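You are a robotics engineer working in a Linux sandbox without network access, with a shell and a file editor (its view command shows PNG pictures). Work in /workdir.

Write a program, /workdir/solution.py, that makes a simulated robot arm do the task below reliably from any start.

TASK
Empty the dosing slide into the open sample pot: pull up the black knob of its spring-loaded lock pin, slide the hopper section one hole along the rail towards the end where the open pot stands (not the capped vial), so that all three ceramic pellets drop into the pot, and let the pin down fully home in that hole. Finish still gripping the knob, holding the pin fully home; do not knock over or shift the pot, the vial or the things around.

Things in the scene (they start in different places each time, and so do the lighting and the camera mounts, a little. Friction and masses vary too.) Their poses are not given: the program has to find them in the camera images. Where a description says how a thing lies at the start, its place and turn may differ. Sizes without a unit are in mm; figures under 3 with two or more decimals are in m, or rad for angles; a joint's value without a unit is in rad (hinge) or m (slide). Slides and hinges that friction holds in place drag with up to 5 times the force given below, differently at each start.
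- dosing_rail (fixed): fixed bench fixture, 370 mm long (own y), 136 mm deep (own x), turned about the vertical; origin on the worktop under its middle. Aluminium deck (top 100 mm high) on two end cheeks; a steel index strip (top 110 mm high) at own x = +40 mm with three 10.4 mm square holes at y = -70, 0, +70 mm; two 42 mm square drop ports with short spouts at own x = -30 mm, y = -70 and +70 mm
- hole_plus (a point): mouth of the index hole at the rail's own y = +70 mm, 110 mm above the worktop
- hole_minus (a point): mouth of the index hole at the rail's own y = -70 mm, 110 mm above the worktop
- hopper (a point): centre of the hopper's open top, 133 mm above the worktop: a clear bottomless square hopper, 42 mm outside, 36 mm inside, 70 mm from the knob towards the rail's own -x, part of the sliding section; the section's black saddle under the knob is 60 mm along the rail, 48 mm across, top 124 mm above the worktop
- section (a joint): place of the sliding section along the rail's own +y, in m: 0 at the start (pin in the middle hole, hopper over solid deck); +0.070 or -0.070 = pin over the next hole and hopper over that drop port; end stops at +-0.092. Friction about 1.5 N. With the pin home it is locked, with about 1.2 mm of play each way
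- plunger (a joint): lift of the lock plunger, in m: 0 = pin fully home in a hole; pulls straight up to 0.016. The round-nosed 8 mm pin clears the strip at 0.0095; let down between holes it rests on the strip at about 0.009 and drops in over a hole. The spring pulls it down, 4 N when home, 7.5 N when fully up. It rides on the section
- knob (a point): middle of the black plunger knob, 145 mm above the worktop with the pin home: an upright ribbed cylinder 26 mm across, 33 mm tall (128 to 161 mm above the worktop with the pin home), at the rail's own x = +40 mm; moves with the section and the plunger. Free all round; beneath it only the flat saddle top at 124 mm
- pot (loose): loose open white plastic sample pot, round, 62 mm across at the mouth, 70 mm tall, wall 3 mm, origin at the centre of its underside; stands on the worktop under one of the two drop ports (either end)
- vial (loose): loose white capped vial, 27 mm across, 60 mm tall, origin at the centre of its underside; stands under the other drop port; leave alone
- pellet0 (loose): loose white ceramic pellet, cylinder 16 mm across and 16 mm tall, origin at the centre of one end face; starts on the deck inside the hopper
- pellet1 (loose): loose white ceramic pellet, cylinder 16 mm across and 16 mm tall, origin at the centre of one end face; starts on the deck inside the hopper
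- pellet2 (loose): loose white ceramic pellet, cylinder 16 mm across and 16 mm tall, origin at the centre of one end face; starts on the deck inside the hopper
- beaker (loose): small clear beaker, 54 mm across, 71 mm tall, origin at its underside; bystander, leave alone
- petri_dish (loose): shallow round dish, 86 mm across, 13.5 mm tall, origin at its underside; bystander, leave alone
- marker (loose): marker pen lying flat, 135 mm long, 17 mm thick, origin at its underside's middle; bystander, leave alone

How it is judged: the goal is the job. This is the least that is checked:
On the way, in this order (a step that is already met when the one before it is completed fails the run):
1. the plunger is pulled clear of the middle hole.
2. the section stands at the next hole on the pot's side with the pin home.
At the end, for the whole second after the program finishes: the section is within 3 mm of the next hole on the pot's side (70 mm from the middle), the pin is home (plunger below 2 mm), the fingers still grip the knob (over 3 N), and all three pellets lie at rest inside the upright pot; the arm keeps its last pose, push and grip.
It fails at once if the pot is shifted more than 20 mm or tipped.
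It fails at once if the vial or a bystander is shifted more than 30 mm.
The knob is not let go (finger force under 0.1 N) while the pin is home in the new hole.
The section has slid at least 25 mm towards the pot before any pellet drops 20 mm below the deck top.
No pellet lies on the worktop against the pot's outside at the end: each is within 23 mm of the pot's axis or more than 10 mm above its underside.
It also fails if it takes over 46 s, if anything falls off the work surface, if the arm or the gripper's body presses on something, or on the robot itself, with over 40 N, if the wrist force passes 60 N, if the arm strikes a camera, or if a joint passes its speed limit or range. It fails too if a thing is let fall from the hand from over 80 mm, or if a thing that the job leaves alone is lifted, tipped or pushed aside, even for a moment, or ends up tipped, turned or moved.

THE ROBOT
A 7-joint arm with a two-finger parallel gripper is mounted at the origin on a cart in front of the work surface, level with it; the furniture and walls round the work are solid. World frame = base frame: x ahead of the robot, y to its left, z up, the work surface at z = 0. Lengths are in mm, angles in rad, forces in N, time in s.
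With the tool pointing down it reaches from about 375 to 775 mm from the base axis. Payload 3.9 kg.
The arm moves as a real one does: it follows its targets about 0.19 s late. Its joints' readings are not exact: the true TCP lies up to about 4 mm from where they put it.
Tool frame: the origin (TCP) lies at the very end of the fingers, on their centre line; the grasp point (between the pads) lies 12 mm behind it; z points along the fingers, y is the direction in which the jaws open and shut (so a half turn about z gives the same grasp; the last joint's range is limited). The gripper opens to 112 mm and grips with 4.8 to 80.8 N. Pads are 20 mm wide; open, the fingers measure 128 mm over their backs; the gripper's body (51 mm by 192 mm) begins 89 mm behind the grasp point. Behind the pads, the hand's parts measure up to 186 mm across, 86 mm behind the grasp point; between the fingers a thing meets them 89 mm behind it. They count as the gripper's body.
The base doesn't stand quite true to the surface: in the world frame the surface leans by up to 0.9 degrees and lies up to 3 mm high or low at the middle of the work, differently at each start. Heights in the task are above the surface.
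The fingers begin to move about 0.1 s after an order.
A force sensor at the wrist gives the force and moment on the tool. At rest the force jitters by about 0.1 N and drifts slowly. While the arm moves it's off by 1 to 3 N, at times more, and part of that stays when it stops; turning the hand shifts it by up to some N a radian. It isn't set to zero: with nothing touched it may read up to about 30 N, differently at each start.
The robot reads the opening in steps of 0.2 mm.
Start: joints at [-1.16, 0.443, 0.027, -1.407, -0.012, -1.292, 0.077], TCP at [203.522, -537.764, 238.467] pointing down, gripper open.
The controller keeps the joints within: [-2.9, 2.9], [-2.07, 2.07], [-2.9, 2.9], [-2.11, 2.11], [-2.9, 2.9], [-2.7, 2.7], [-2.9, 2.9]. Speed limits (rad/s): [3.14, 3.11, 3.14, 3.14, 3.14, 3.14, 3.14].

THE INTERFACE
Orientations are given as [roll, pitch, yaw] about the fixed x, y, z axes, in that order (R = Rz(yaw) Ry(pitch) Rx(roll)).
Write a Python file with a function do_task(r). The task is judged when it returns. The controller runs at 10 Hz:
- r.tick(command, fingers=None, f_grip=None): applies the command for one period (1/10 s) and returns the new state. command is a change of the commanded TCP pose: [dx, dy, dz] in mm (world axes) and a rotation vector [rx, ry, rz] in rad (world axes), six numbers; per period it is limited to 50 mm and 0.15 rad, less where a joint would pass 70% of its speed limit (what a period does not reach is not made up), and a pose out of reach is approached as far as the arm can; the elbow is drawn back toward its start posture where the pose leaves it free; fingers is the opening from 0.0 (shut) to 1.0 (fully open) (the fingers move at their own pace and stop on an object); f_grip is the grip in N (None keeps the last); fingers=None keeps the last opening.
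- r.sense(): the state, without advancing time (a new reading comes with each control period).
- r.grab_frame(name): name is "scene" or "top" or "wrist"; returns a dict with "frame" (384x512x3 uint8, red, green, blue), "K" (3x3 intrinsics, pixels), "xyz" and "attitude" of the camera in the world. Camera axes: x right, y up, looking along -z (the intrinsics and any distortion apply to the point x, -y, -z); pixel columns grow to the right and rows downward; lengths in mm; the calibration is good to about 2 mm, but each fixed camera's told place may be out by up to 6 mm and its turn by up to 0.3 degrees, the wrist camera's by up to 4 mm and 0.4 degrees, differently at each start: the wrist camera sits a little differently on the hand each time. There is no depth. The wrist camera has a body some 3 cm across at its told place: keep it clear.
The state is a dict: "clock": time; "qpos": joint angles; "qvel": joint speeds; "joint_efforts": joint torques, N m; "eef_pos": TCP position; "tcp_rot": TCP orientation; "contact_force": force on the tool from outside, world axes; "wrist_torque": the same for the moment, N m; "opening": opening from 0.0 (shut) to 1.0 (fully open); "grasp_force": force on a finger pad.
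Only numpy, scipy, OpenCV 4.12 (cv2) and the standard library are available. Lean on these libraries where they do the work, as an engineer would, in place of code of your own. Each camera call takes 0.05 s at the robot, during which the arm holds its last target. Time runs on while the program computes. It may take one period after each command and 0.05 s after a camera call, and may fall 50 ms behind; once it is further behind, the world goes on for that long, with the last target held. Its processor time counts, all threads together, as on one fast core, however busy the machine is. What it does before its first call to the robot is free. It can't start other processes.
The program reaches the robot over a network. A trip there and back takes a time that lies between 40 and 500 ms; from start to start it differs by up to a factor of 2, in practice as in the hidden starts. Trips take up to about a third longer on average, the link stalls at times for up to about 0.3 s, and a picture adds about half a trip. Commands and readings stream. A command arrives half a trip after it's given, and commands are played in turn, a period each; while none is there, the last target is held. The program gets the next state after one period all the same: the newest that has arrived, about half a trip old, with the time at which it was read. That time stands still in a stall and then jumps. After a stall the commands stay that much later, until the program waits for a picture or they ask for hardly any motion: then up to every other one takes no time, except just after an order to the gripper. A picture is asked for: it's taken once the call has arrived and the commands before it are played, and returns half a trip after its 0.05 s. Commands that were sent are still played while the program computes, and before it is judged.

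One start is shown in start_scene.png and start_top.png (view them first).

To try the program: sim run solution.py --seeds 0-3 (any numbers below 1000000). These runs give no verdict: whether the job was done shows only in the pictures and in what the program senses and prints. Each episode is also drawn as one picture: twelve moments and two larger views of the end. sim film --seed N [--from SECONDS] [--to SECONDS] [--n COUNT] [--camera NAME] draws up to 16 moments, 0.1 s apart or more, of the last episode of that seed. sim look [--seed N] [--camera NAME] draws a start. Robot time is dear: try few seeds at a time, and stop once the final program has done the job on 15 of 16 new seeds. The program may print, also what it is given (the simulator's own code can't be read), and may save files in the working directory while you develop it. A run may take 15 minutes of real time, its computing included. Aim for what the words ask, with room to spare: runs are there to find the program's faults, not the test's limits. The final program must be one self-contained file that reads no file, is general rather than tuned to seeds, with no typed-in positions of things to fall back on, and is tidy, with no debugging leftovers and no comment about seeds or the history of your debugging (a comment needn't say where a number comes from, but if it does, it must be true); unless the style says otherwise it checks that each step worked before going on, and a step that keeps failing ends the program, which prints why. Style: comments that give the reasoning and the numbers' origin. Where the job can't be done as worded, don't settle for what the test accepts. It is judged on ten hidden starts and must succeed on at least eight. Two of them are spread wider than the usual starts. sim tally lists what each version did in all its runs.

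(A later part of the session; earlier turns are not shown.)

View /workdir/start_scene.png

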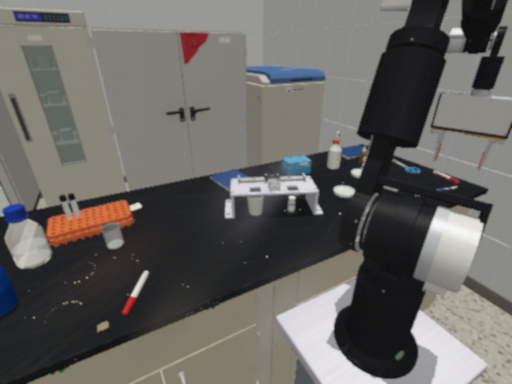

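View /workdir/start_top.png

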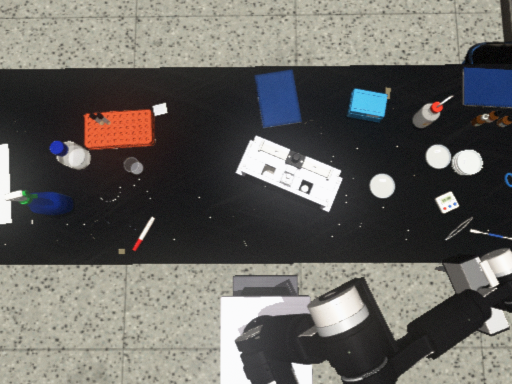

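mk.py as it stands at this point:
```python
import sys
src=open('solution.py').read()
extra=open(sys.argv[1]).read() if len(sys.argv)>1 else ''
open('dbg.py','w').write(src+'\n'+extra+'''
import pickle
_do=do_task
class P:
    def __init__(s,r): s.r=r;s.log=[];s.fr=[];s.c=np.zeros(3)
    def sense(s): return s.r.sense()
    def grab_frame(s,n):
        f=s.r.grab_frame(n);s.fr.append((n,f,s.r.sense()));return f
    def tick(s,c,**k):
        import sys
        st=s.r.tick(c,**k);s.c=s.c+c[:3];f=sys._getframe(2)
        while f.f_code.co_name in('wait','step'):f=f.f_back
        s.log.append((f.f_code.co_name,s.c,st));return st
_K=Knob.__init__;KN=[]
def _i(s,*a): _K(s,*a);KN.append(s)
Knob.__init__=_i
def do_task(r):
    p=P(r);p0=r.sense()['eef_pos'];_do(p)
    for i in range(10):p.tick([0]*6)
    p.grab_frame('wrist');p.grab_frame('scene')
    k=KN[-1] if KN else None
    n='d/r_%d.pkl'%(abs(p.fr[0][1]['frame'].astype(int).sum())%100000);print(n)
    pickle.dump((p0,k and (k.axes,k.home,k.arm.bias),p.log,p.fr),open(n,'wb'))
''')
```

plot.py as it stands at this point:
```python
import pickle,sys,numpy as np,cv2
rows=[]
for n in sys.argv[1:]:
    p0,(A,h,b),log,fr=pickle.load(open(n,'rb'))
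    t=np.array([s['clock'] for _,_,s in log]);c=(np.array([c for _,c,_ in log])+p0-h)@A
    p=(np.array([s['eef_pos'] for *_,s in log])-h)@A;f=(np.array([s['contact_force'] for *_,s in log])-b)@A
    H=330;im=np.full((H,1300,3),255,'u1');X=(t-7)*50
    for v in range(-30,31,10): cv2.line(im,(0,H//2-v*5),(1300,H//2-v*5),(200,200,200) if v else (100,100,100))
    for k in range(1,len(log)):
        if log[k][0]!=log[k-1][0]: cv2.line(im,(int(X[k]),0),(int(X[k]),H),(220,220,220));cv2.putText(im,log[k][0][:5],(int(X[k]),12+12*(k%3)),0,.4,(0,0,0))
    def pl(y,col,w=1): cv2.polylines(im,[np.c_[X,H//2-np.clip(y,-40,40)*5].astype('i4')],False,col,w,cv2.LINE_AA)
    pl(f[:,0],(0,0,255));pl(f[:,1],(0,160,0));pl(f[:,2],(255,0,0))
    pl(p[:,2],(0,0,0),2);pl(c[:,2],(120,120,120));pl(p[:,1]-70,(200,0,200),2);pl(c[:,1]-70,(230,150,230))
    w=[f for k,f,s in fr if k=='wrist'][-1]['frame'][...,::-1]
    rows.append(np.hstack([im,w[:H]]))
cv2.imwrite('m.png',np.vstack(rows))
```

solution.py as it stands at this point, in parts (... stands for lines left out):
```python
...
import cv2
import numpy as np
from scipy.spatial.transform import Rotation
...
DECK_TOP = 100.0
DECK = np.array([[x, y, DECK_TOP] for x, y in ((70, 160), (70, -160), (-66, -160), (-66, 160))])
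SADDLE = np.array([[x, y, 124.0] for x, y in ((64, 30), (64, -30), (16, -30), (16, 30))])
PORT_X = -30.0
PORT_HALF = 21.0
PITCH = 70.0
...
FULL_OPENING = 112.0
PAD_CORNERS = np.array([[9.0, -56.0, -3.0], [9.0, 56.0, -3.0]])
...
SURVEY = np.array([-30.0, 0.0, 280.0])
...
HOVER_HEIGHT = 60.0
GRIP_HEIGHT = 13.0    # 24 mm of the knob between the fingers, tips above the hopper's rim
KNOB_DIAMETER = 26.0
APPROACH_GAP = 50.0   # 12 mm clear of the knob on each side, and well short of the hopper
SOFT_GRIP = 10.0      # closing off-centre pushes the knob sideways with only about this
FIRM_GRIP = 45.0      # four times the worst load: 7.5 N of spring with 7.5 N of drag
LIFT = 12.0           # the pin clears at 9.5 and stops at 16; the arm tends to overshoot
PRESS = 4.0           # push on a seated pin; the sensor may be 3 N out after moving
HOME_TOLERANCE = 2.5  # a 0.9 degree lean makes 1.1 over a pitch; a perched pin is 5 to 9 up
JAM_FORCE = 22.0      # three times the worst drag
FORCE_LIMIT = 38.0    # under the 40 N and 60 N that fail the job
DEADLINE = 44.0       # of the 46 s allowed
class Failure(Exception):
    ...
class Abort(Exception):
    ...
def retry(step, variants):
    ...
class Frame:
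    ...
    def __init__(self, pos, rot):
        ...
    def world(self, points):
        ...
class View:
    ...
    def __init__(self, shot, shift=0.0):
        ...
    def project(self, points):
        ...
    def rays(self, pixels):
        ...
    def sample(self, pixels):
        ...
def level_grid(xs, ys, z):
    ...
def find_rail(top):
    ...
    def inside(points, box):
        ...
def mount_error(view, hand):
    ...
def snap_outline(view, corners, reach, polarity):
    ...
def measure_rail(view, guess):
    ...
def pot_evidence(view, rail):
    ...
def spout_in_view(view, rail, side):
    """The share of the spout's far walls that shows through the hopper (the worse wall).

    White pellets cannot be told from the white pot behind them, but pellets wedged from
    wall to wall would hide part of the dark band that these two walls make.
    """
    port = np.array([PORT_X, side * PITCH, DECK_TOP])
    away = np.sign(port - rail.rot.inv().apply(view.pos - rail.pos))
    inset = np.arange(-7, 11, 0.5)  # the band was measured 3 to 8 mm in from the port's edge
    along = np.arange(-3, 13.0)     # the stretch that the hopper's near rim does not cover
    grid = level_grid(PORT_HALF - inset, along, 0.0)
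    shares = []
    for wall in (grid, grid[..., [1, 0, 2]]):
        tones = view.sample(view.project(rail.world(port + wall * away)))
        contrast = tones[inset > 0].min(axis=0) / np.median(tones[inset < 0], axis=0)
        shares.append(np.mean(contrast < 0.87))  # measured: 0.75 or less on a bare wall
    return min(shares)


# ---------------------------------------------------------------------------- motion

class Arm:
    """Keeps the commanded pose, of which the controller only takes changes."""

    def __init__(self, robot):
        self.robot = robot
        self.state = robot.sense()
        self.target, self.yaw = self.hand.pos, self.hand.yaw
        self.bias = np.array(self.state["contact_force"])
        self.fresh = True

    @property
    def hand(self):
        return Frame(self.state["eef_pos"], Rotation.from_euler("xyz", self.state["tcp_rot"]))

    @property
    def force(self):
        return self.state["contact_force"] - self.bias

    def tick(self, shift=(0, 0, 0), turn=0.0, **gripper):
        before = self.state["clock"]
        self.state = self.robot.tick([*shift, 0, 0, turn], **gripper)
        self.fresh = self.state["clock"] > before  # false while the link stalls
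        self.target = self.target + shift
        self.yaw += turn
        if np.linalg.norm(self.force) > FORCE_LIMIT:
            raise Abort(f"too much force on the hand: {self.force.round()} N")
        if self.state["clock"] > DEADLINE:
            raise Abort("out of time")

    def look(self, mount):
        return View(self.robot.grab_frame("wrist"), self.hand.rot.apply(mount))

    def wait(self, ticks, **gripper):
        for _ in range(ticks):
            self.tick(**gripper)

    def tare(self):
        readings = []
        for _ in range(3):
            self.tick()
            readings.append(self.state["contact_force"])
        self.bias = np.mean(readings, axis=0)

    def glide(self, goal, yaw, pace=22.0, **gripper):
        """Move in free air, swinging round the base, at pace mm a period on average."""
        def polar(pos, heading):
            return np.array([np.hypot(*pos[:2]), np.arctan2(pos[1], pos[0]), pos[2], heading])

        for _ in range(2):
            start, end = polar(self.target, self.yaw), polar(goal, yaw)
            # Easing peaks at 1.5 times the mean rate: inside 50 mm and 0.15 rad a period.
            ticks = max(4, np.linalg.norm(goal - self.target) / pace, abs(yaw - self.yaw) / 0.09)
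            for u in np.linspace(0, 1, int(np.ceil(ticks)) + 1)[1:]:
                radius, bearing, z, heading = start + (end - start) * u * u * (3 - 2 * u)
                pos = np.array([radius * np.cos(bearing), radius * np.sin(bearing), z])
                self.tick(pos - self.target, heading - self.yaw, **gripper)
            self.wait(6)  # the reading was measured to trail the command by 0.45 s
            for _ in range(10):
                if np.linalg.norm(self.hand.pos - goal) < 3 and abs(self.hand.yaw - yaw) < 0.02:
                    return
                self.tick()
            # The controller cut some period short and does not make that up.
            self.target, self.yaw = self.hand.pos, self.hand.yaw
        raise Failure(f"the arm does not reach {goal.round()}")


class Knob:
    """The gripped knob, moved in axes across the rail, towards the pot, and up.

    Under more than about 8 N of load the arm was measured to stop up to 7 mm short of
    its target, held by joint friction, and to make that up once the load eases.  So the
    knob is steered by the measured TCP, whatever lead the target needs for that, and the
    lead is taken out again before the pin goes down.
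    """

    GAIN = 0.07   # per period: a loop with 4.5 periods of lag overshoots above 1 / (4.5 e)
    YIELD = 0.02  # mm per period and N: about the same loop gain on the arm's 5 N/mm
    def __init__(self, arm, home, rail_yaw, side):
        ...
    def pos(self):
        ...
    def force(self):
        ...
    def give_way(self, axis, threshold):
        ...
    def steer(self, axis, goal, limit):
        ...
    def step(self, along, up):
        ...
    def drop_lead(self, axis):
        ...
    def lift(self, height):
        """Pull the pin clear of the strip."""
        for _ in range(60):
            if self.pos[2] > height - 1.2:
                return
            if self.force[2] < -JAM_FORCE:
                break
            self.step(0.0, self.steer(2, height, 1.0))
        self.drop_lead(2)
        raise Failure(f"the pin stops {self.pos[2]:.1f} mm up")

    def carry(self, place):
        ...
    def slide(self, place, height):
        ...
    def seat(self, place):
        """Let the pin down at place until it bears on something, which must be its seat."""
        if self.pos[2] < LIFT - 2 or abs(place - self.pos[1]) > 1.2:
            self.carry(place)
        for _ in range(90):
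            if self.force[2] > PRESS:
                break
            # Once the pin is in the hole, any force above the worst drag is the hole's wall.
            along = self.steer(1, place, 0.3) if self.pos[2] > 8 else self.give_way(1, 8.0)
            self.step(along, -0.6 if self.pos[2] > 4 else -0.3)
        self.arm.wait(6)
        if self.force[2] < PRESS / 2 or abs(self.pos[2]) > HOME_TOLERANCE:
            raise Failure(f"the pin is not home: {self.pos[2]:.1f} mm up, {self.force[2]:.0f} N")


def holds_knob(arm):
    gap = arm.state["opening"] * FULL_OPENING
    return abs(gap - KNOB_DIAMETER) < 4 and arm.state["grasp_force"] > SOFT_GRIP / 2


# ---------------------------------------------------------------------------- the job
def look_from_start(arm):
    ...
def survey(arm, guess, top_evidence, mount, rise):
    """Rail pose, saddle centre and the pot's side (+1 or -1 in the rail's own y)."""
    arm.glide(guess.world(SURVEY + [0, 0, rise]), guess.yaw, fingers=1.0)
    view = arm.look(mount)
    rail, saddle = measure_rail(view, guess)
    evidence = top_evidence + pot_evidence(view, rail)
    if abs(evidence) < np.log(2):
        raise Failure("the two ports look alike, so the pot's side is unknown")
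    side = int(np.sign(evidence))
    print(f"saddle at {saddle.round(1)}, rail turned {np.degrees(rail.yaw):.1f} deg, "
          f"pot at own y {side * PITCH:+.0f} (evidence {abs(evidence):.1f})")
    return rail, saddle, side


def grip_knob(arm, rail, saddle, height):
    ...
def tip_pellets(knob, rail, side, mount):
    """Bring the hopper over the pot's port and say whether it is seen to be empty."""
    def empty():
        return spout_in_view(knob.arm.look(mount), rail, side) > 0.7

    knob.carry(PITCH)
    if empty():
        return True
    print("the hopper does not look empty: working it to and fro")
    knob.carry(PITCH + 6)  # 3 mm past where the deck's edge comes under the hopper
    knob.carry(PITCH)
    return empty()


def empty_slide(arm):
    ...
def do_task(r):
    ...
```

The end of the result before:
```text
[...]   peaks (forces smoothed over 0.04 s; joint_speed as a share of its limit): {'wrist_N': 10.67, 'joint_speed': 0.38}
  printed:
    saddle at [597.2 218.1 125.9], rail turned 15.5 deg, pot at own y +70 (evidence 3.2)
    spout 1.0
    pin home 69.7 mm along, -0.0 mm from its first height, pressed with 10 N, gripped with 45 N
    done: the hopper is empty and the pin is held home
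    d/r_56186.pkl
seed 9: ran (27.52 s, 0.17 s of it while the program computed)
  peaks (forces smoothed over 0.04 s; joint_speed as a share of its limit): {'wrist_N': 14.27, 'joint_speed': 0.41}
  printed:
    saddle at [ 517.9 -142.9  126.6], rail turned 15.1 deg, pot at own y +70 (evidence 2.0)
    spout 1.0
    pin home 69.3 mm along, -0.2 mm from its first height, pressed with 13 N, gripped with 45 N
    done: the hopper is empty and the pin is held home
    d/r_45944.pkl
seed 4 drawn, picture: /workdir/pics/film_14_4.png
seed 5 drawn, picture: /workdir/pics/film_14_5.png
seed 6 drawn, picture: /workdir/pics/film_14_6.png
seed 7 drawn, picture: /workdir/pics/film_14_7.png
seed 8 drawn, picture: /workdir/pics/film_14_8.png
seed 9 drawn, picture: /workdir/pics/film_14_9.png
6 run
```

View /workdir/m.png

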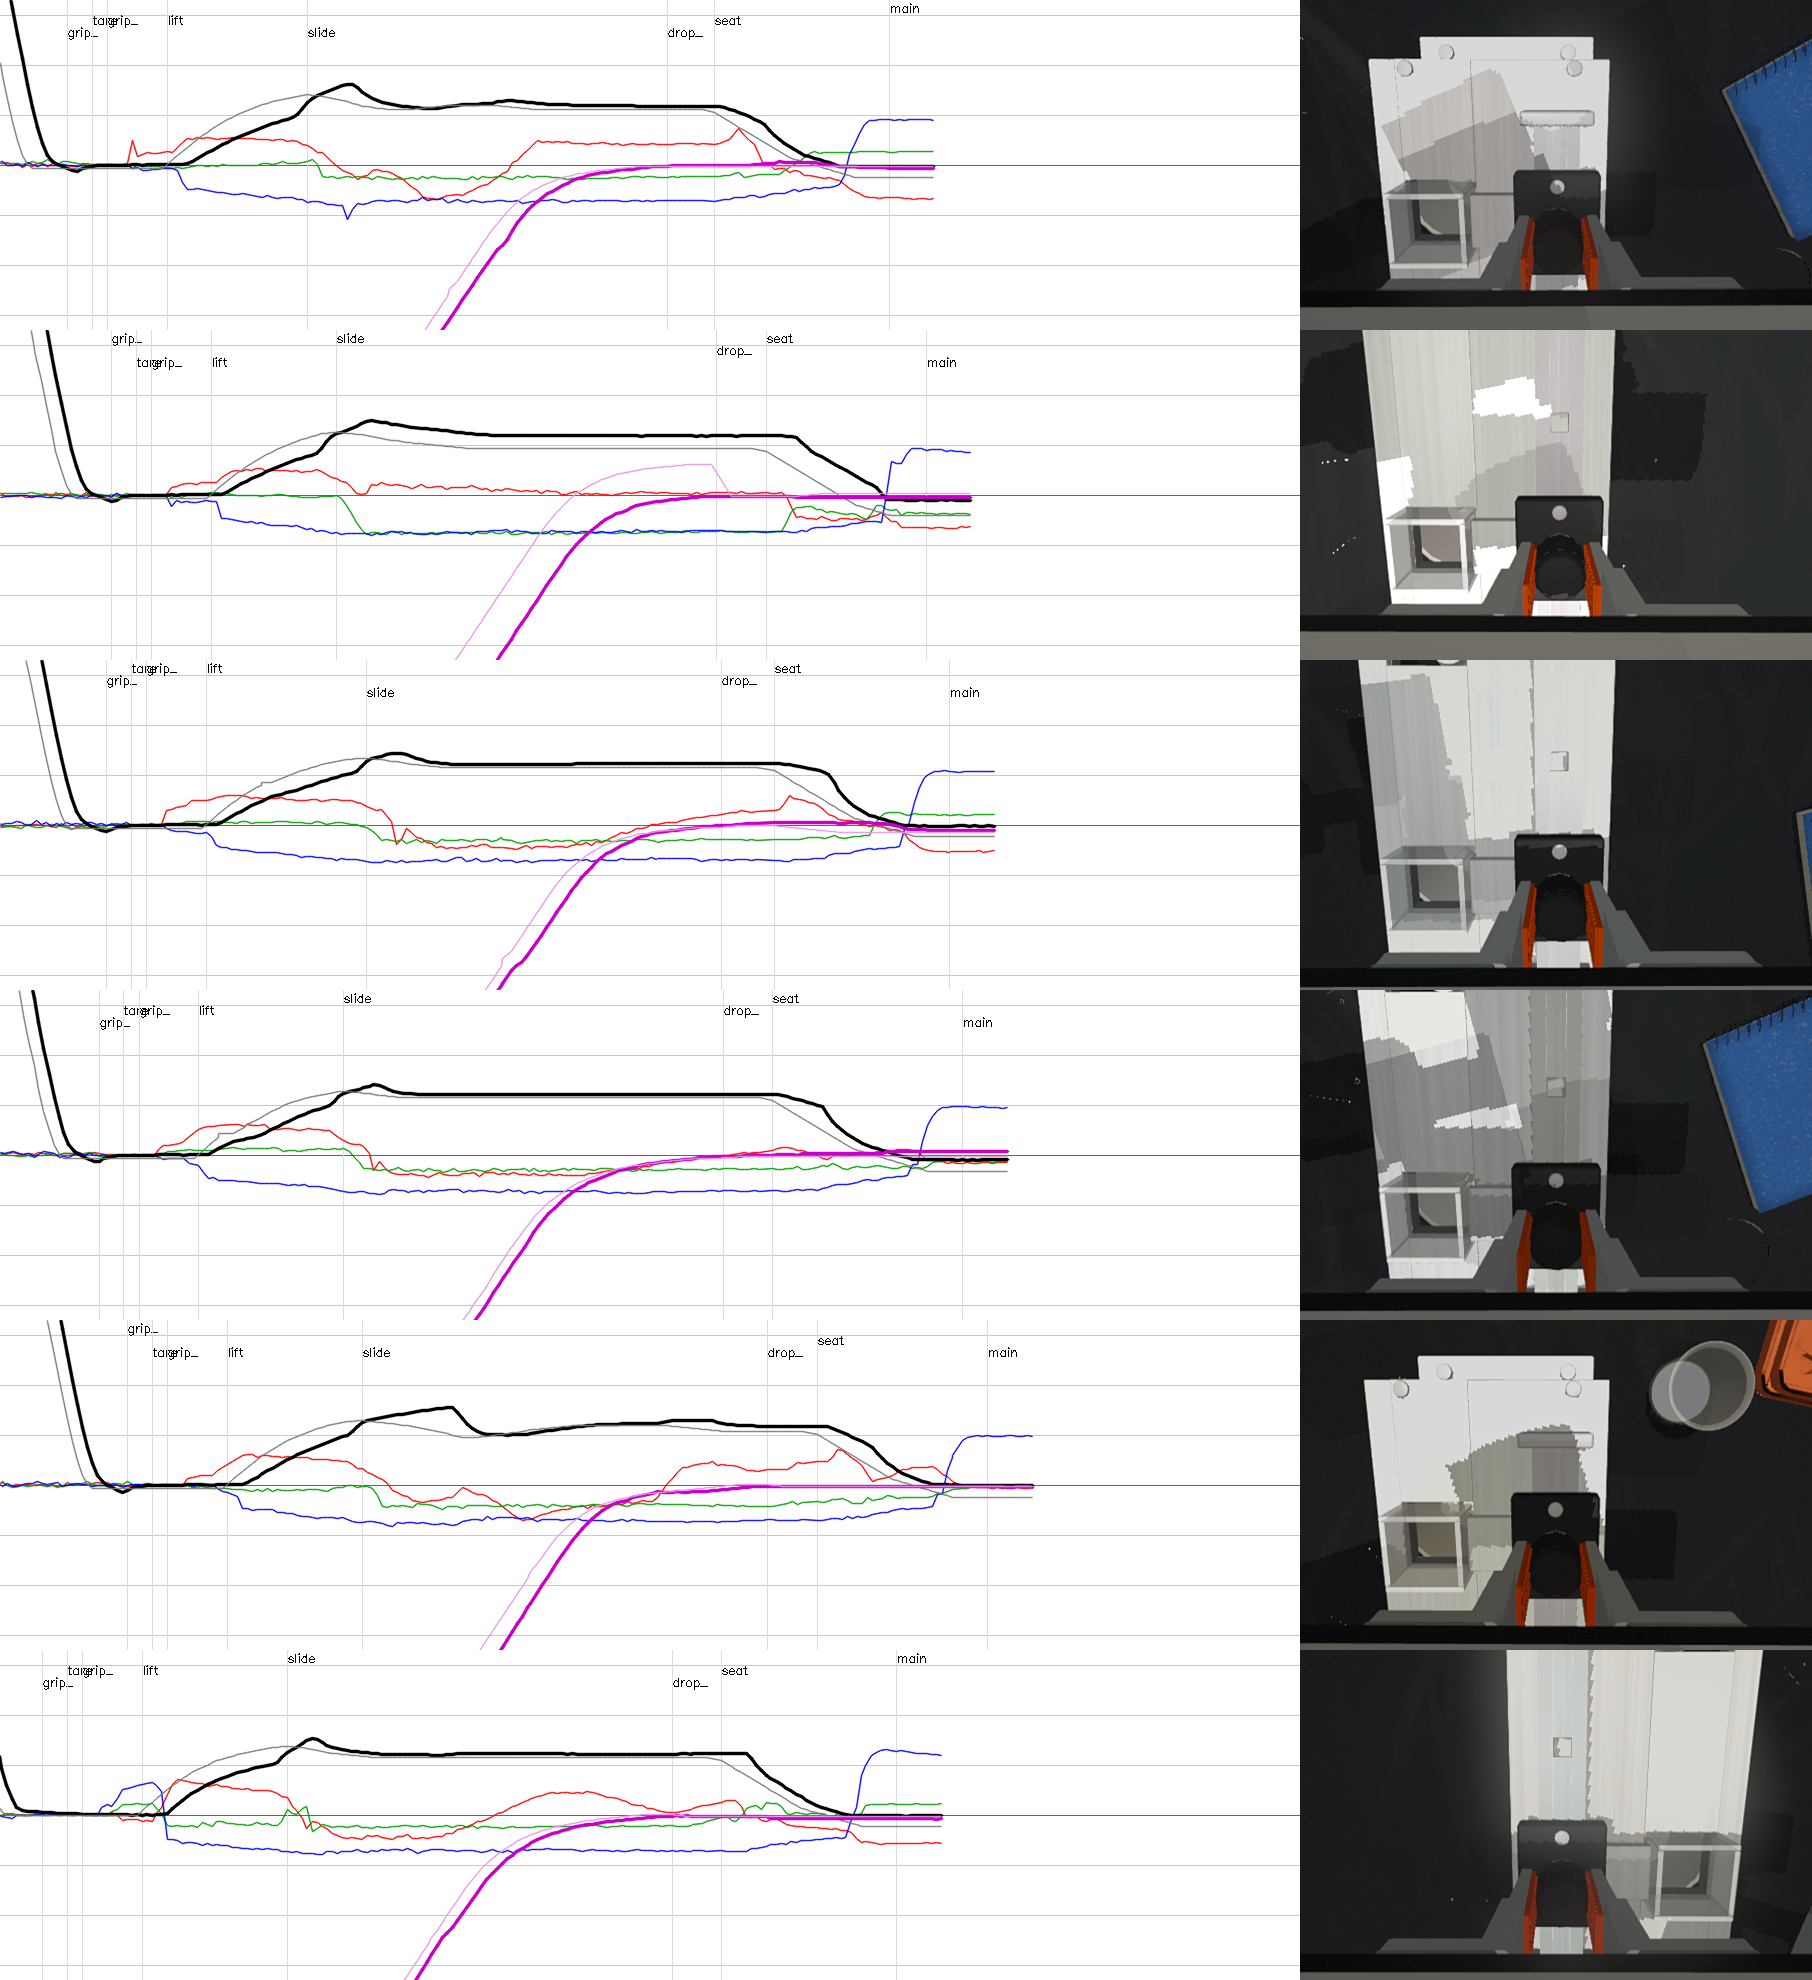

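```bash
cd /workdir; cat > x2.py <<'E'
_g=grip_knob
def grip_knob(arm,rail,saddle,h):
    return _g(arm,rail,saddle,h)+rail.rot.apply([0,3.5,0])
E
cat > x3.py <<'E'
_s=spout_in_view;N=[]
def spout_in_view(v,r,s):
    N.append(1);return 0 if len(N)==1 else _s(v,r,s)
E
cp o.txt o_prev.txt
python3 mk.py x2.py; sim run dbg.py --seeds 5 | tee o.txt; python3 mk.py x3.py; sim run dbg.py --seeds 1 | tee -a o.txt; sed -i 's/(t-7)\*50/(t-12)*40/' plot.py; python3 plot.py $(grep -o 'd/r_.*pkl' o.txt)
for s in $(seq 100 147); do p=$(sim look --seed $s --camera top | awk '{print $2}'); mv $p d/t$s.png; done
cat > t4.py <<'E'
import pickle,numpy as np,cv2,glob,solution as S
from scipy.spatial.transform import Rotation as R
f=pickle.load(open('d/p0.pkl','rb'))[1]['top'];T=[];o=[]
for s in range(100,148):
    f['frame']=cv2.imread(f'd/t{s}.png')[...,::-1].copy();v=S.View(f);g=S.find_rail(v);e=S.pot_evidence(v,g)
    o.append([*g.pos[:2],np.degrees(g.yaw),np.degrees(g.yaw-np.arctan2(g.pos[1],g.pos[0])),abs(e)])
    im=f['frame'].copy();cv2.circle(im,tuple(v.project(g.world(np.array([-30,70*np.sign(e),100.]))).astype(int)),2,(255,0,0),-1)
    T.append(cv2.resize(cv2.getRectSubPix(im,(150,110),tuple(map(float,v.project(g.pos+[0,0,100])))),None,fx=1.5,fy=1.5))
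print(np.min(o,0).round(1),np.max(o,0).round(1))
cv2.imwrite('z.png',np.vstack([np.hstack(T[i:i+8]) for i in range(0,48,8)])[...,::-1])
rng=np.random.default_rng(0)
for n in glob.glob('d/r_*'):
    p0,(A,h,b),log,fr=pickle.load(open(n,'rb'))
    W=[(f,s) for k,f,s in fr if k=='wrist'];hand=lambda s:S.Frame(s['eef_pos'],R.from_euler('xyz',s['tcp_rot']))
    m=S.mount_error(S.View(W[0][0]),hand(W[0][1]));V=[S.View(f,hand(s).rot.apply(m)) for f,s in W]
    top=S.View(fr[0][1]);g=S.find_rail(top);rail,sad=S.measure_rail(V[1],g);bad=0;dev=0
    for i in range(30):
        try: dev=max(dev,np.abs(S.measure_rail(V[1],S.Frame(rail.pos*[1,1,0]+[*rng.uniform(-18,18,2),0],R.from_euler('z',rail.yaw+rng.uniform(-.05,.05))))[1]-sad).max())
        except S.Failure: bad+=1
    side=np.sign(S.pot_evidence(V[1],rail))
    print(n,(g.pos-rail.pos)[:2].round(),bad,round(dev,2),'ev',round(S.pot_evidence(top,g),1),round(S.pot_evidence(V[1],rail),1),'full hopper',S.spout_in_view(V[1],rail,0),'empty',S.spout_in_view(V[2],rail,side))
E
python3 t4.py
```

View /workdir/m.png

View /workdir/z.png

```text
seed 5: ran (40.92 s, 0.17 s of it while the program computed)
  peaks (forces smoothed over 0.04 s; joint_speed as a share of its limit): {'wrist_N': 18.6, 'joint_speed': 0.41}
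  printed:
    saddle at [541.6 141.7 127.4], rail turned -10.4 deg, pot at own y -70 (evidence 3.4)
    trying again: the pin is not home: 7.6 mm up, 16 N
    pin home 72.4 mm along, -1.1 mm from its first height, pressed with 15 N, gripped with 45 N
    done: the hopper is empty and the pin is held home
    d/r_81116.pkl
seed 5 drawn, picture: /workdir/pics/film_15_5.png
1 run
seed 1: ran (43.44 s, 0.17 s of it while the program computed)
  peaks (forces smoothed over 0.04 s; joint_speed as a share of its limit): {'wrist_N': 12.68, 'joint_speed': 0.38}
  printed:
    saddle at [584.8 228.  125.2], rail turned 24.0 deg, pot at own y -70 (evidence 2.6)
    the hopper does not look empty: working it to and fro
    pin home 70.3 mm along, -0.3 mm from its first height, pressed with 9 N, gripped with 45 N
    done: the hopper is empty and the pin is held home
    d/r_2770.pkl
seed 1 drawn, picture: /workdir/pics/film_16_1.png
1 run
[ 440.  -190.   -24.   -30.7    0.5] [676.  186.   24.   41.4   1.8]
d/r_2770.pkl [-2.  3.] 0 0.07 ev -1.5 -1.1 full hopper 0.0 empty 1.0
d/r_87841.pkl [ 5. -2.] 0 0.05 ev -1.9 -2.2 full hopper 0.75 empty 1.0
d/r_48694.pkl [ 3. -6.] 0 0.04 ev 1.4 2.0 full hopper 0.3125 empty 1.0
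d/r_45944.pkl [6. 0.] 0 0.08 ev 1.7 0.3 full hopper 0.0 empty 1.0
d/r_56186.pkl [ 3. -5.] 0 0.06 ev 1.5 1.7 full hopper 0.0 empty 1.0
d/r_42384.pkl [ 5. -2.] 0 0.06 ev -1.7 -1.5 full hopper 0.25 empty 1.0
d/r_81116.pkl [-1. -5.] 0 0.06 ev -1.8 -1.6 full hopper 0.375 empty 1.0
d/r_21248.pkl [ 1. -8.] 0 0.08 ev 1.5 1.8 full hopper 0.125 empty 1.0
d/r_38184.pkl [ 5. -5.] 0 0.09 ev -0.8 -1.7 full hopper 0.0 empty 1.0
d/r_43632.pkl [-5. -5.] 0 0.11 ev 1.5 0.6 full hopper 0.0 empty 1.0
```

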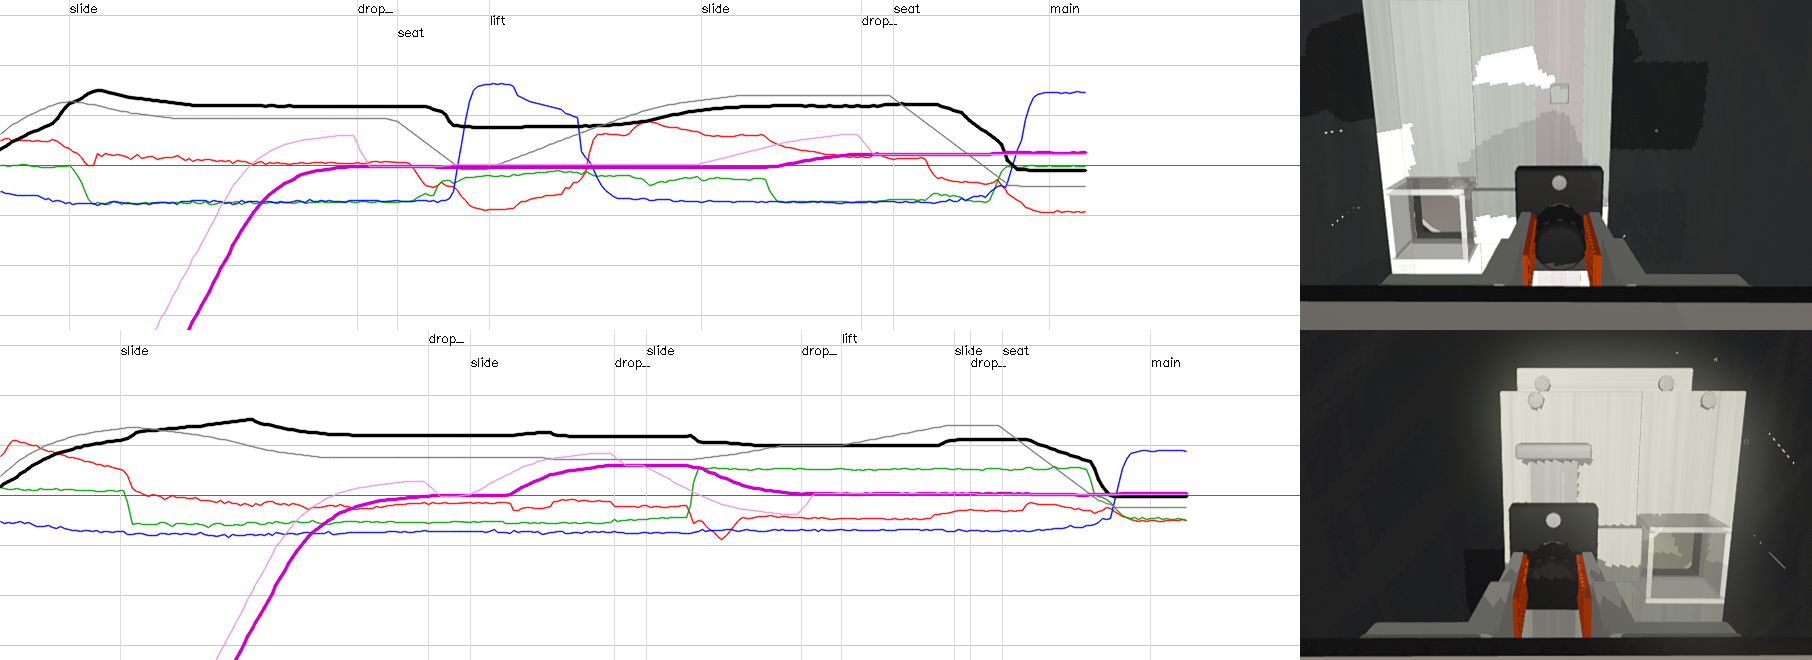

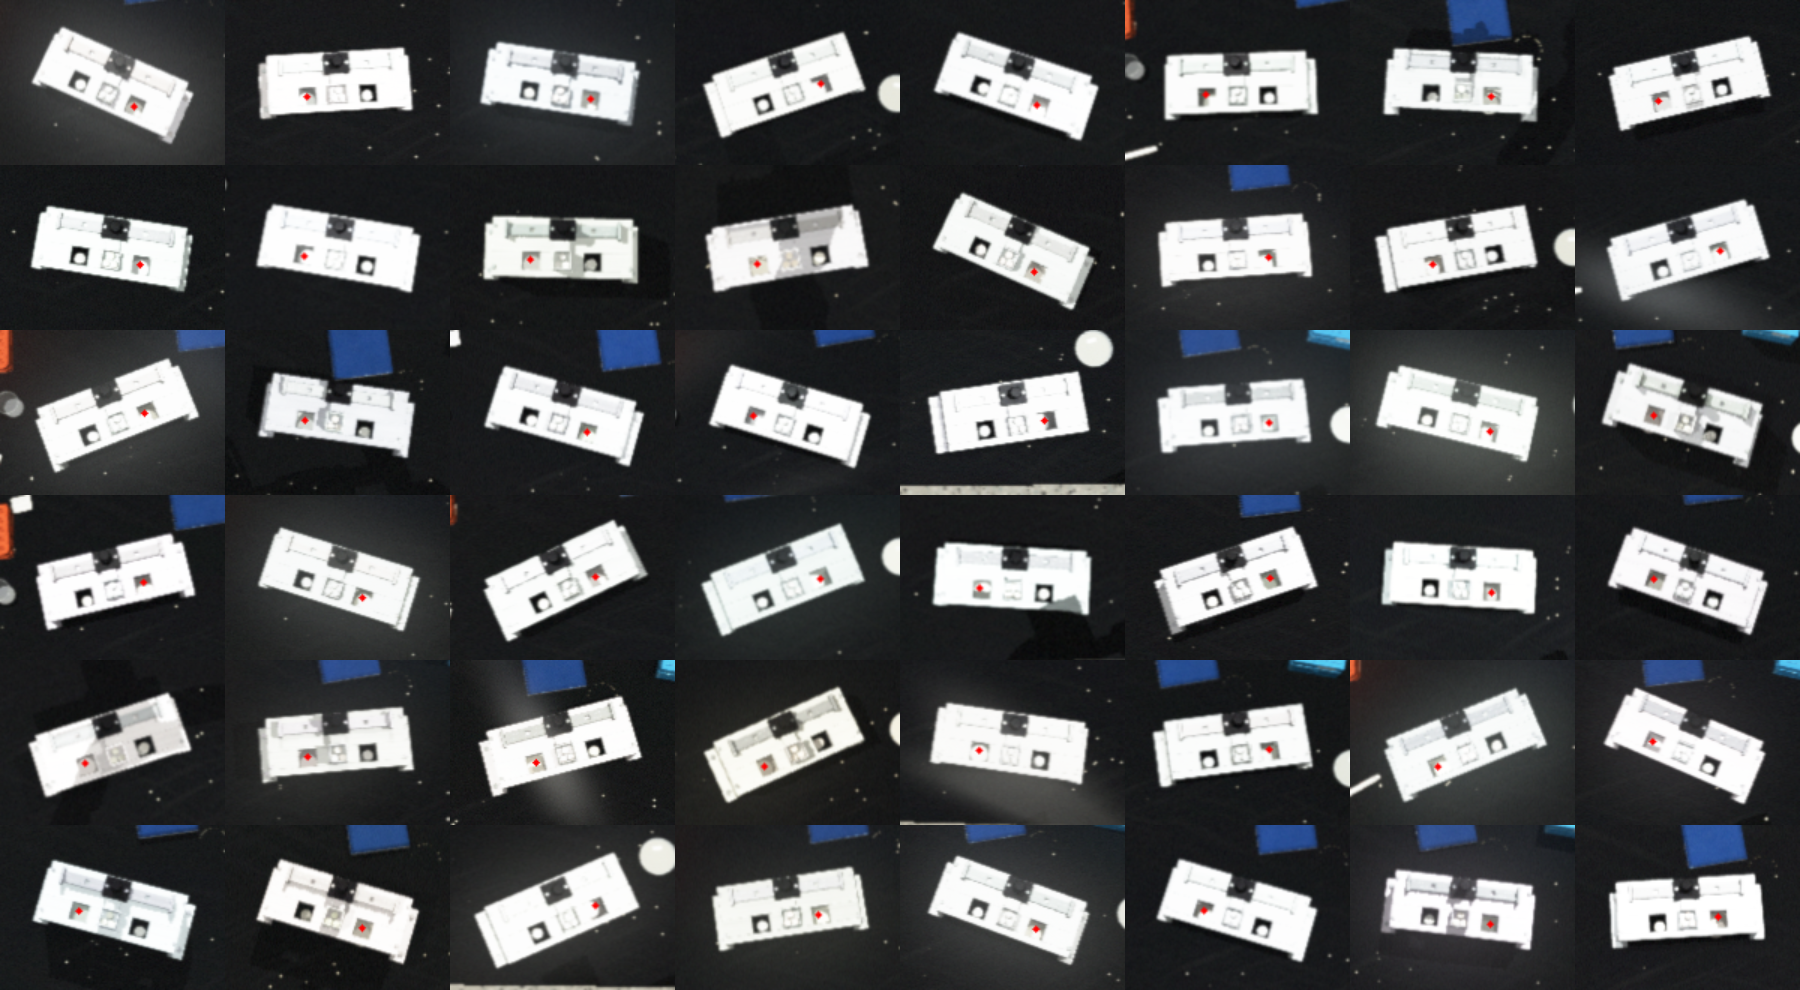

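```bash
cd /workdir; python3 -c "
import pickle,numpy as np,cv2
T=[]
for n in (45944,43632,87841):
    fr=pickle.load(open(f'd/r_{n}.pkl','rb'))[3]
    T.append(cv2.resize([f for k,f,s in fr if k=='wrist'][1]['frame'][50:240,60:460],None,fx=3,fy=3))
cv2.imwrite('z.png',np.vstack(T)[...,::-1])"
```

View /workdir/z.png

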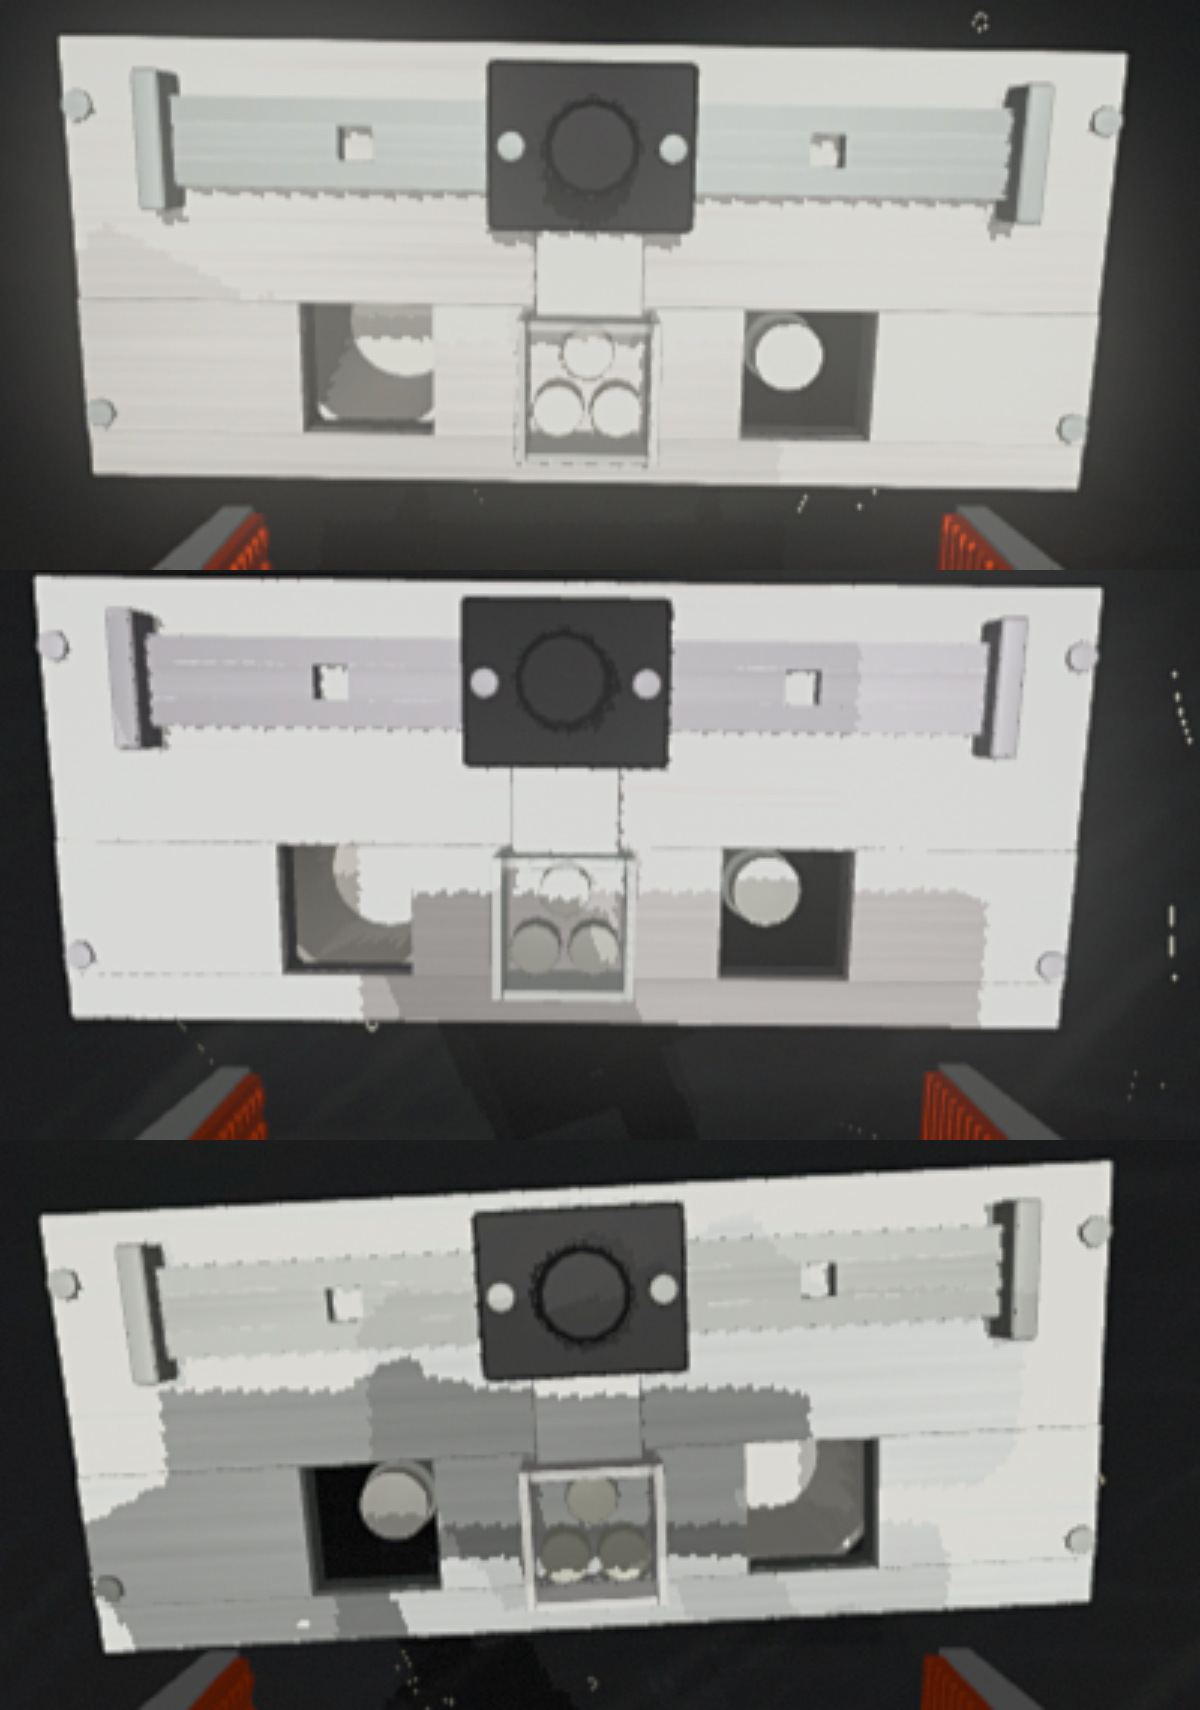

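```bash
cd /workdir; python3 - <<'E'
s=open('solution.py').read()
def rep(a,b):
    global s
    assert s.count(a)==1,a
    s=s.replace(a,b)
rep('''    if abs(evidence) < np.log(2):
''','''    if abs(evidence) < 0.4:  # measured: about 1.5 a camera, down to 0.3 in lens glare
''')
rep('''side) > 0.7''','''side) > 0.8''')
rep('''self.step(0.0, self.steer(2, height, 1.0))''','''self.step(0.0, max(self.steer(2, height, 1.0), 0.3))''')
rep('''        if self.pos[2] < LIFT - 2 or abs(place - self.pos[1]) > 1.2:
''','''        if abs(place - self.pos[1]) > 1.2:
''')
a=s.index('''        for _ in range(90):''');b=s.index('def holds_knob')
s=s[:a]+'''        for _ in range(90):
            if self.force[2] > PRESS:
                self.arm.wait(6)  # only a push that lasts shows that the pin has stopped
                if self.force[2] > PRESS:
                    break
            # Once the pin is in the hole, any force above the worst drag is the hole's wall.
            along = self.steer(1, place, 0.3) if self.pos[2] > 8 else self.give_way(1, 8.0)
            self.step(along, -0.6 if self.pos[2] > 4 else -0.3)
        height, push = self.pos[2], self.force[2]
        if push < PRESS or abs(height) > HOME_TOLERANCE or not holds_knob(self.arm):
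            self.drop_lead(2)
            raise Failure(f"the pin is not held home: {height:.1f} mm up, pushed with {push:.0f} N")


'''+s[b:]
rep('''    knob.carry(PITCH + 6)  # 3 mm past where the deck's edge comes under the hopper
''','''    for along in [1.5] * 6 + [-1.5] * 6:  # 9 mm each way gets past the arm's 7 mm of lost motion
        knob.step(along, 0.0)
    knob.arm.wait(4)
''')
rep("about the same loop gain on the arm's 5 N/mm","a like loop gain on a stiffness of some 5 N/mm")
open('solution.py','w').write(s)
E
python3 - <<'E'
import pickle,glob,numpy as np
from scipy.spatial.transform import Rotation as R
src=open('/workdir/solution.py').read().replace("np.mean(contrast < 0.87)","-contrast.max()")
import types;S=types.ModuleType('S');exec(src,S.__dict__)
for n in glob.glob('/workdir/d/r_*'):
    p0,(A,h,b),log,fr=pickle.load(open(n,'rb'))
    W=[(f,s) for k,f,s in fr if k=='wrist'];hand=lambda s:S.Frame(s['eef_pos'],R.from_euler('xyz',s['tcp_rot']))
    m=S.mount_error(S.View(W[0][0]),hand(W[0][1]));V=[S.View(f,hand(s).rot.apply(m)) for f,s in W]
    rail,sad=S.measure_rail(V[1],S.find_rail(S.View(fr[0][1])))
    print(round(-S.spout_in_view(V[2],rail,np.sign(S.pot_evidence(V[1],rail))),2),end=' ')
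E
python3 mk.py x2.py; sim run dbg.py --seeds 5; python3 mk.py x3.py; sim run dbg.py --seeds 1
```

```text
0.63 0.37 0.45 0.6 0.43 0.55 0.52 0.64 0.44 0.47 seed 5: ran (31.38 s, 0.17 s of it while the program computed)
  peaks (forces smoothed over 0.04 s; joint_speed as a share of its limit): {'wrist_N': 20.85, 'joint_speed': 0.41}
  printed:
    saddle at [541.6 141.7 127.4], rail turned -10.4 deg, pot at own y -70 (evidence 3.4)
    trying again: the pin is not held home: 7.2 mm up, pushed with 11 N
    pin home 72.1 mm along, -1.0 mm from its first height, pressed with 12 N, gripped with 45 N
    done: the hopper is empty and the pin is held home
    d/r_81116.pkl
seed 5 drawn, picture: /workdir/pics/film_17_5.png
1 run
seed 1: ran (35.28 s, 0.17 s of it while the program computed)
  peaks (forces smoothed over 0.04 s; joint_speed as a share of its limit): {'wrist_N': 13.93, 'joint_speed': 0.38}
  printed:
    saddle at [584.8 228.  125.2], rail turned 24.0 deg, pot at own y -70 (evidence 2.6)
    the hopper does not look empty: working it to and fro
    pin home 69.8 mm along, -0.3 mm from its first height, pressed with 12 N, gripped with 45 N
    done: the hopper is empty and the pin is held home
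    d/r_2770.pkl
seed 1 drawn, picture: /workdir/pics/film_18_1.png
1 run
```

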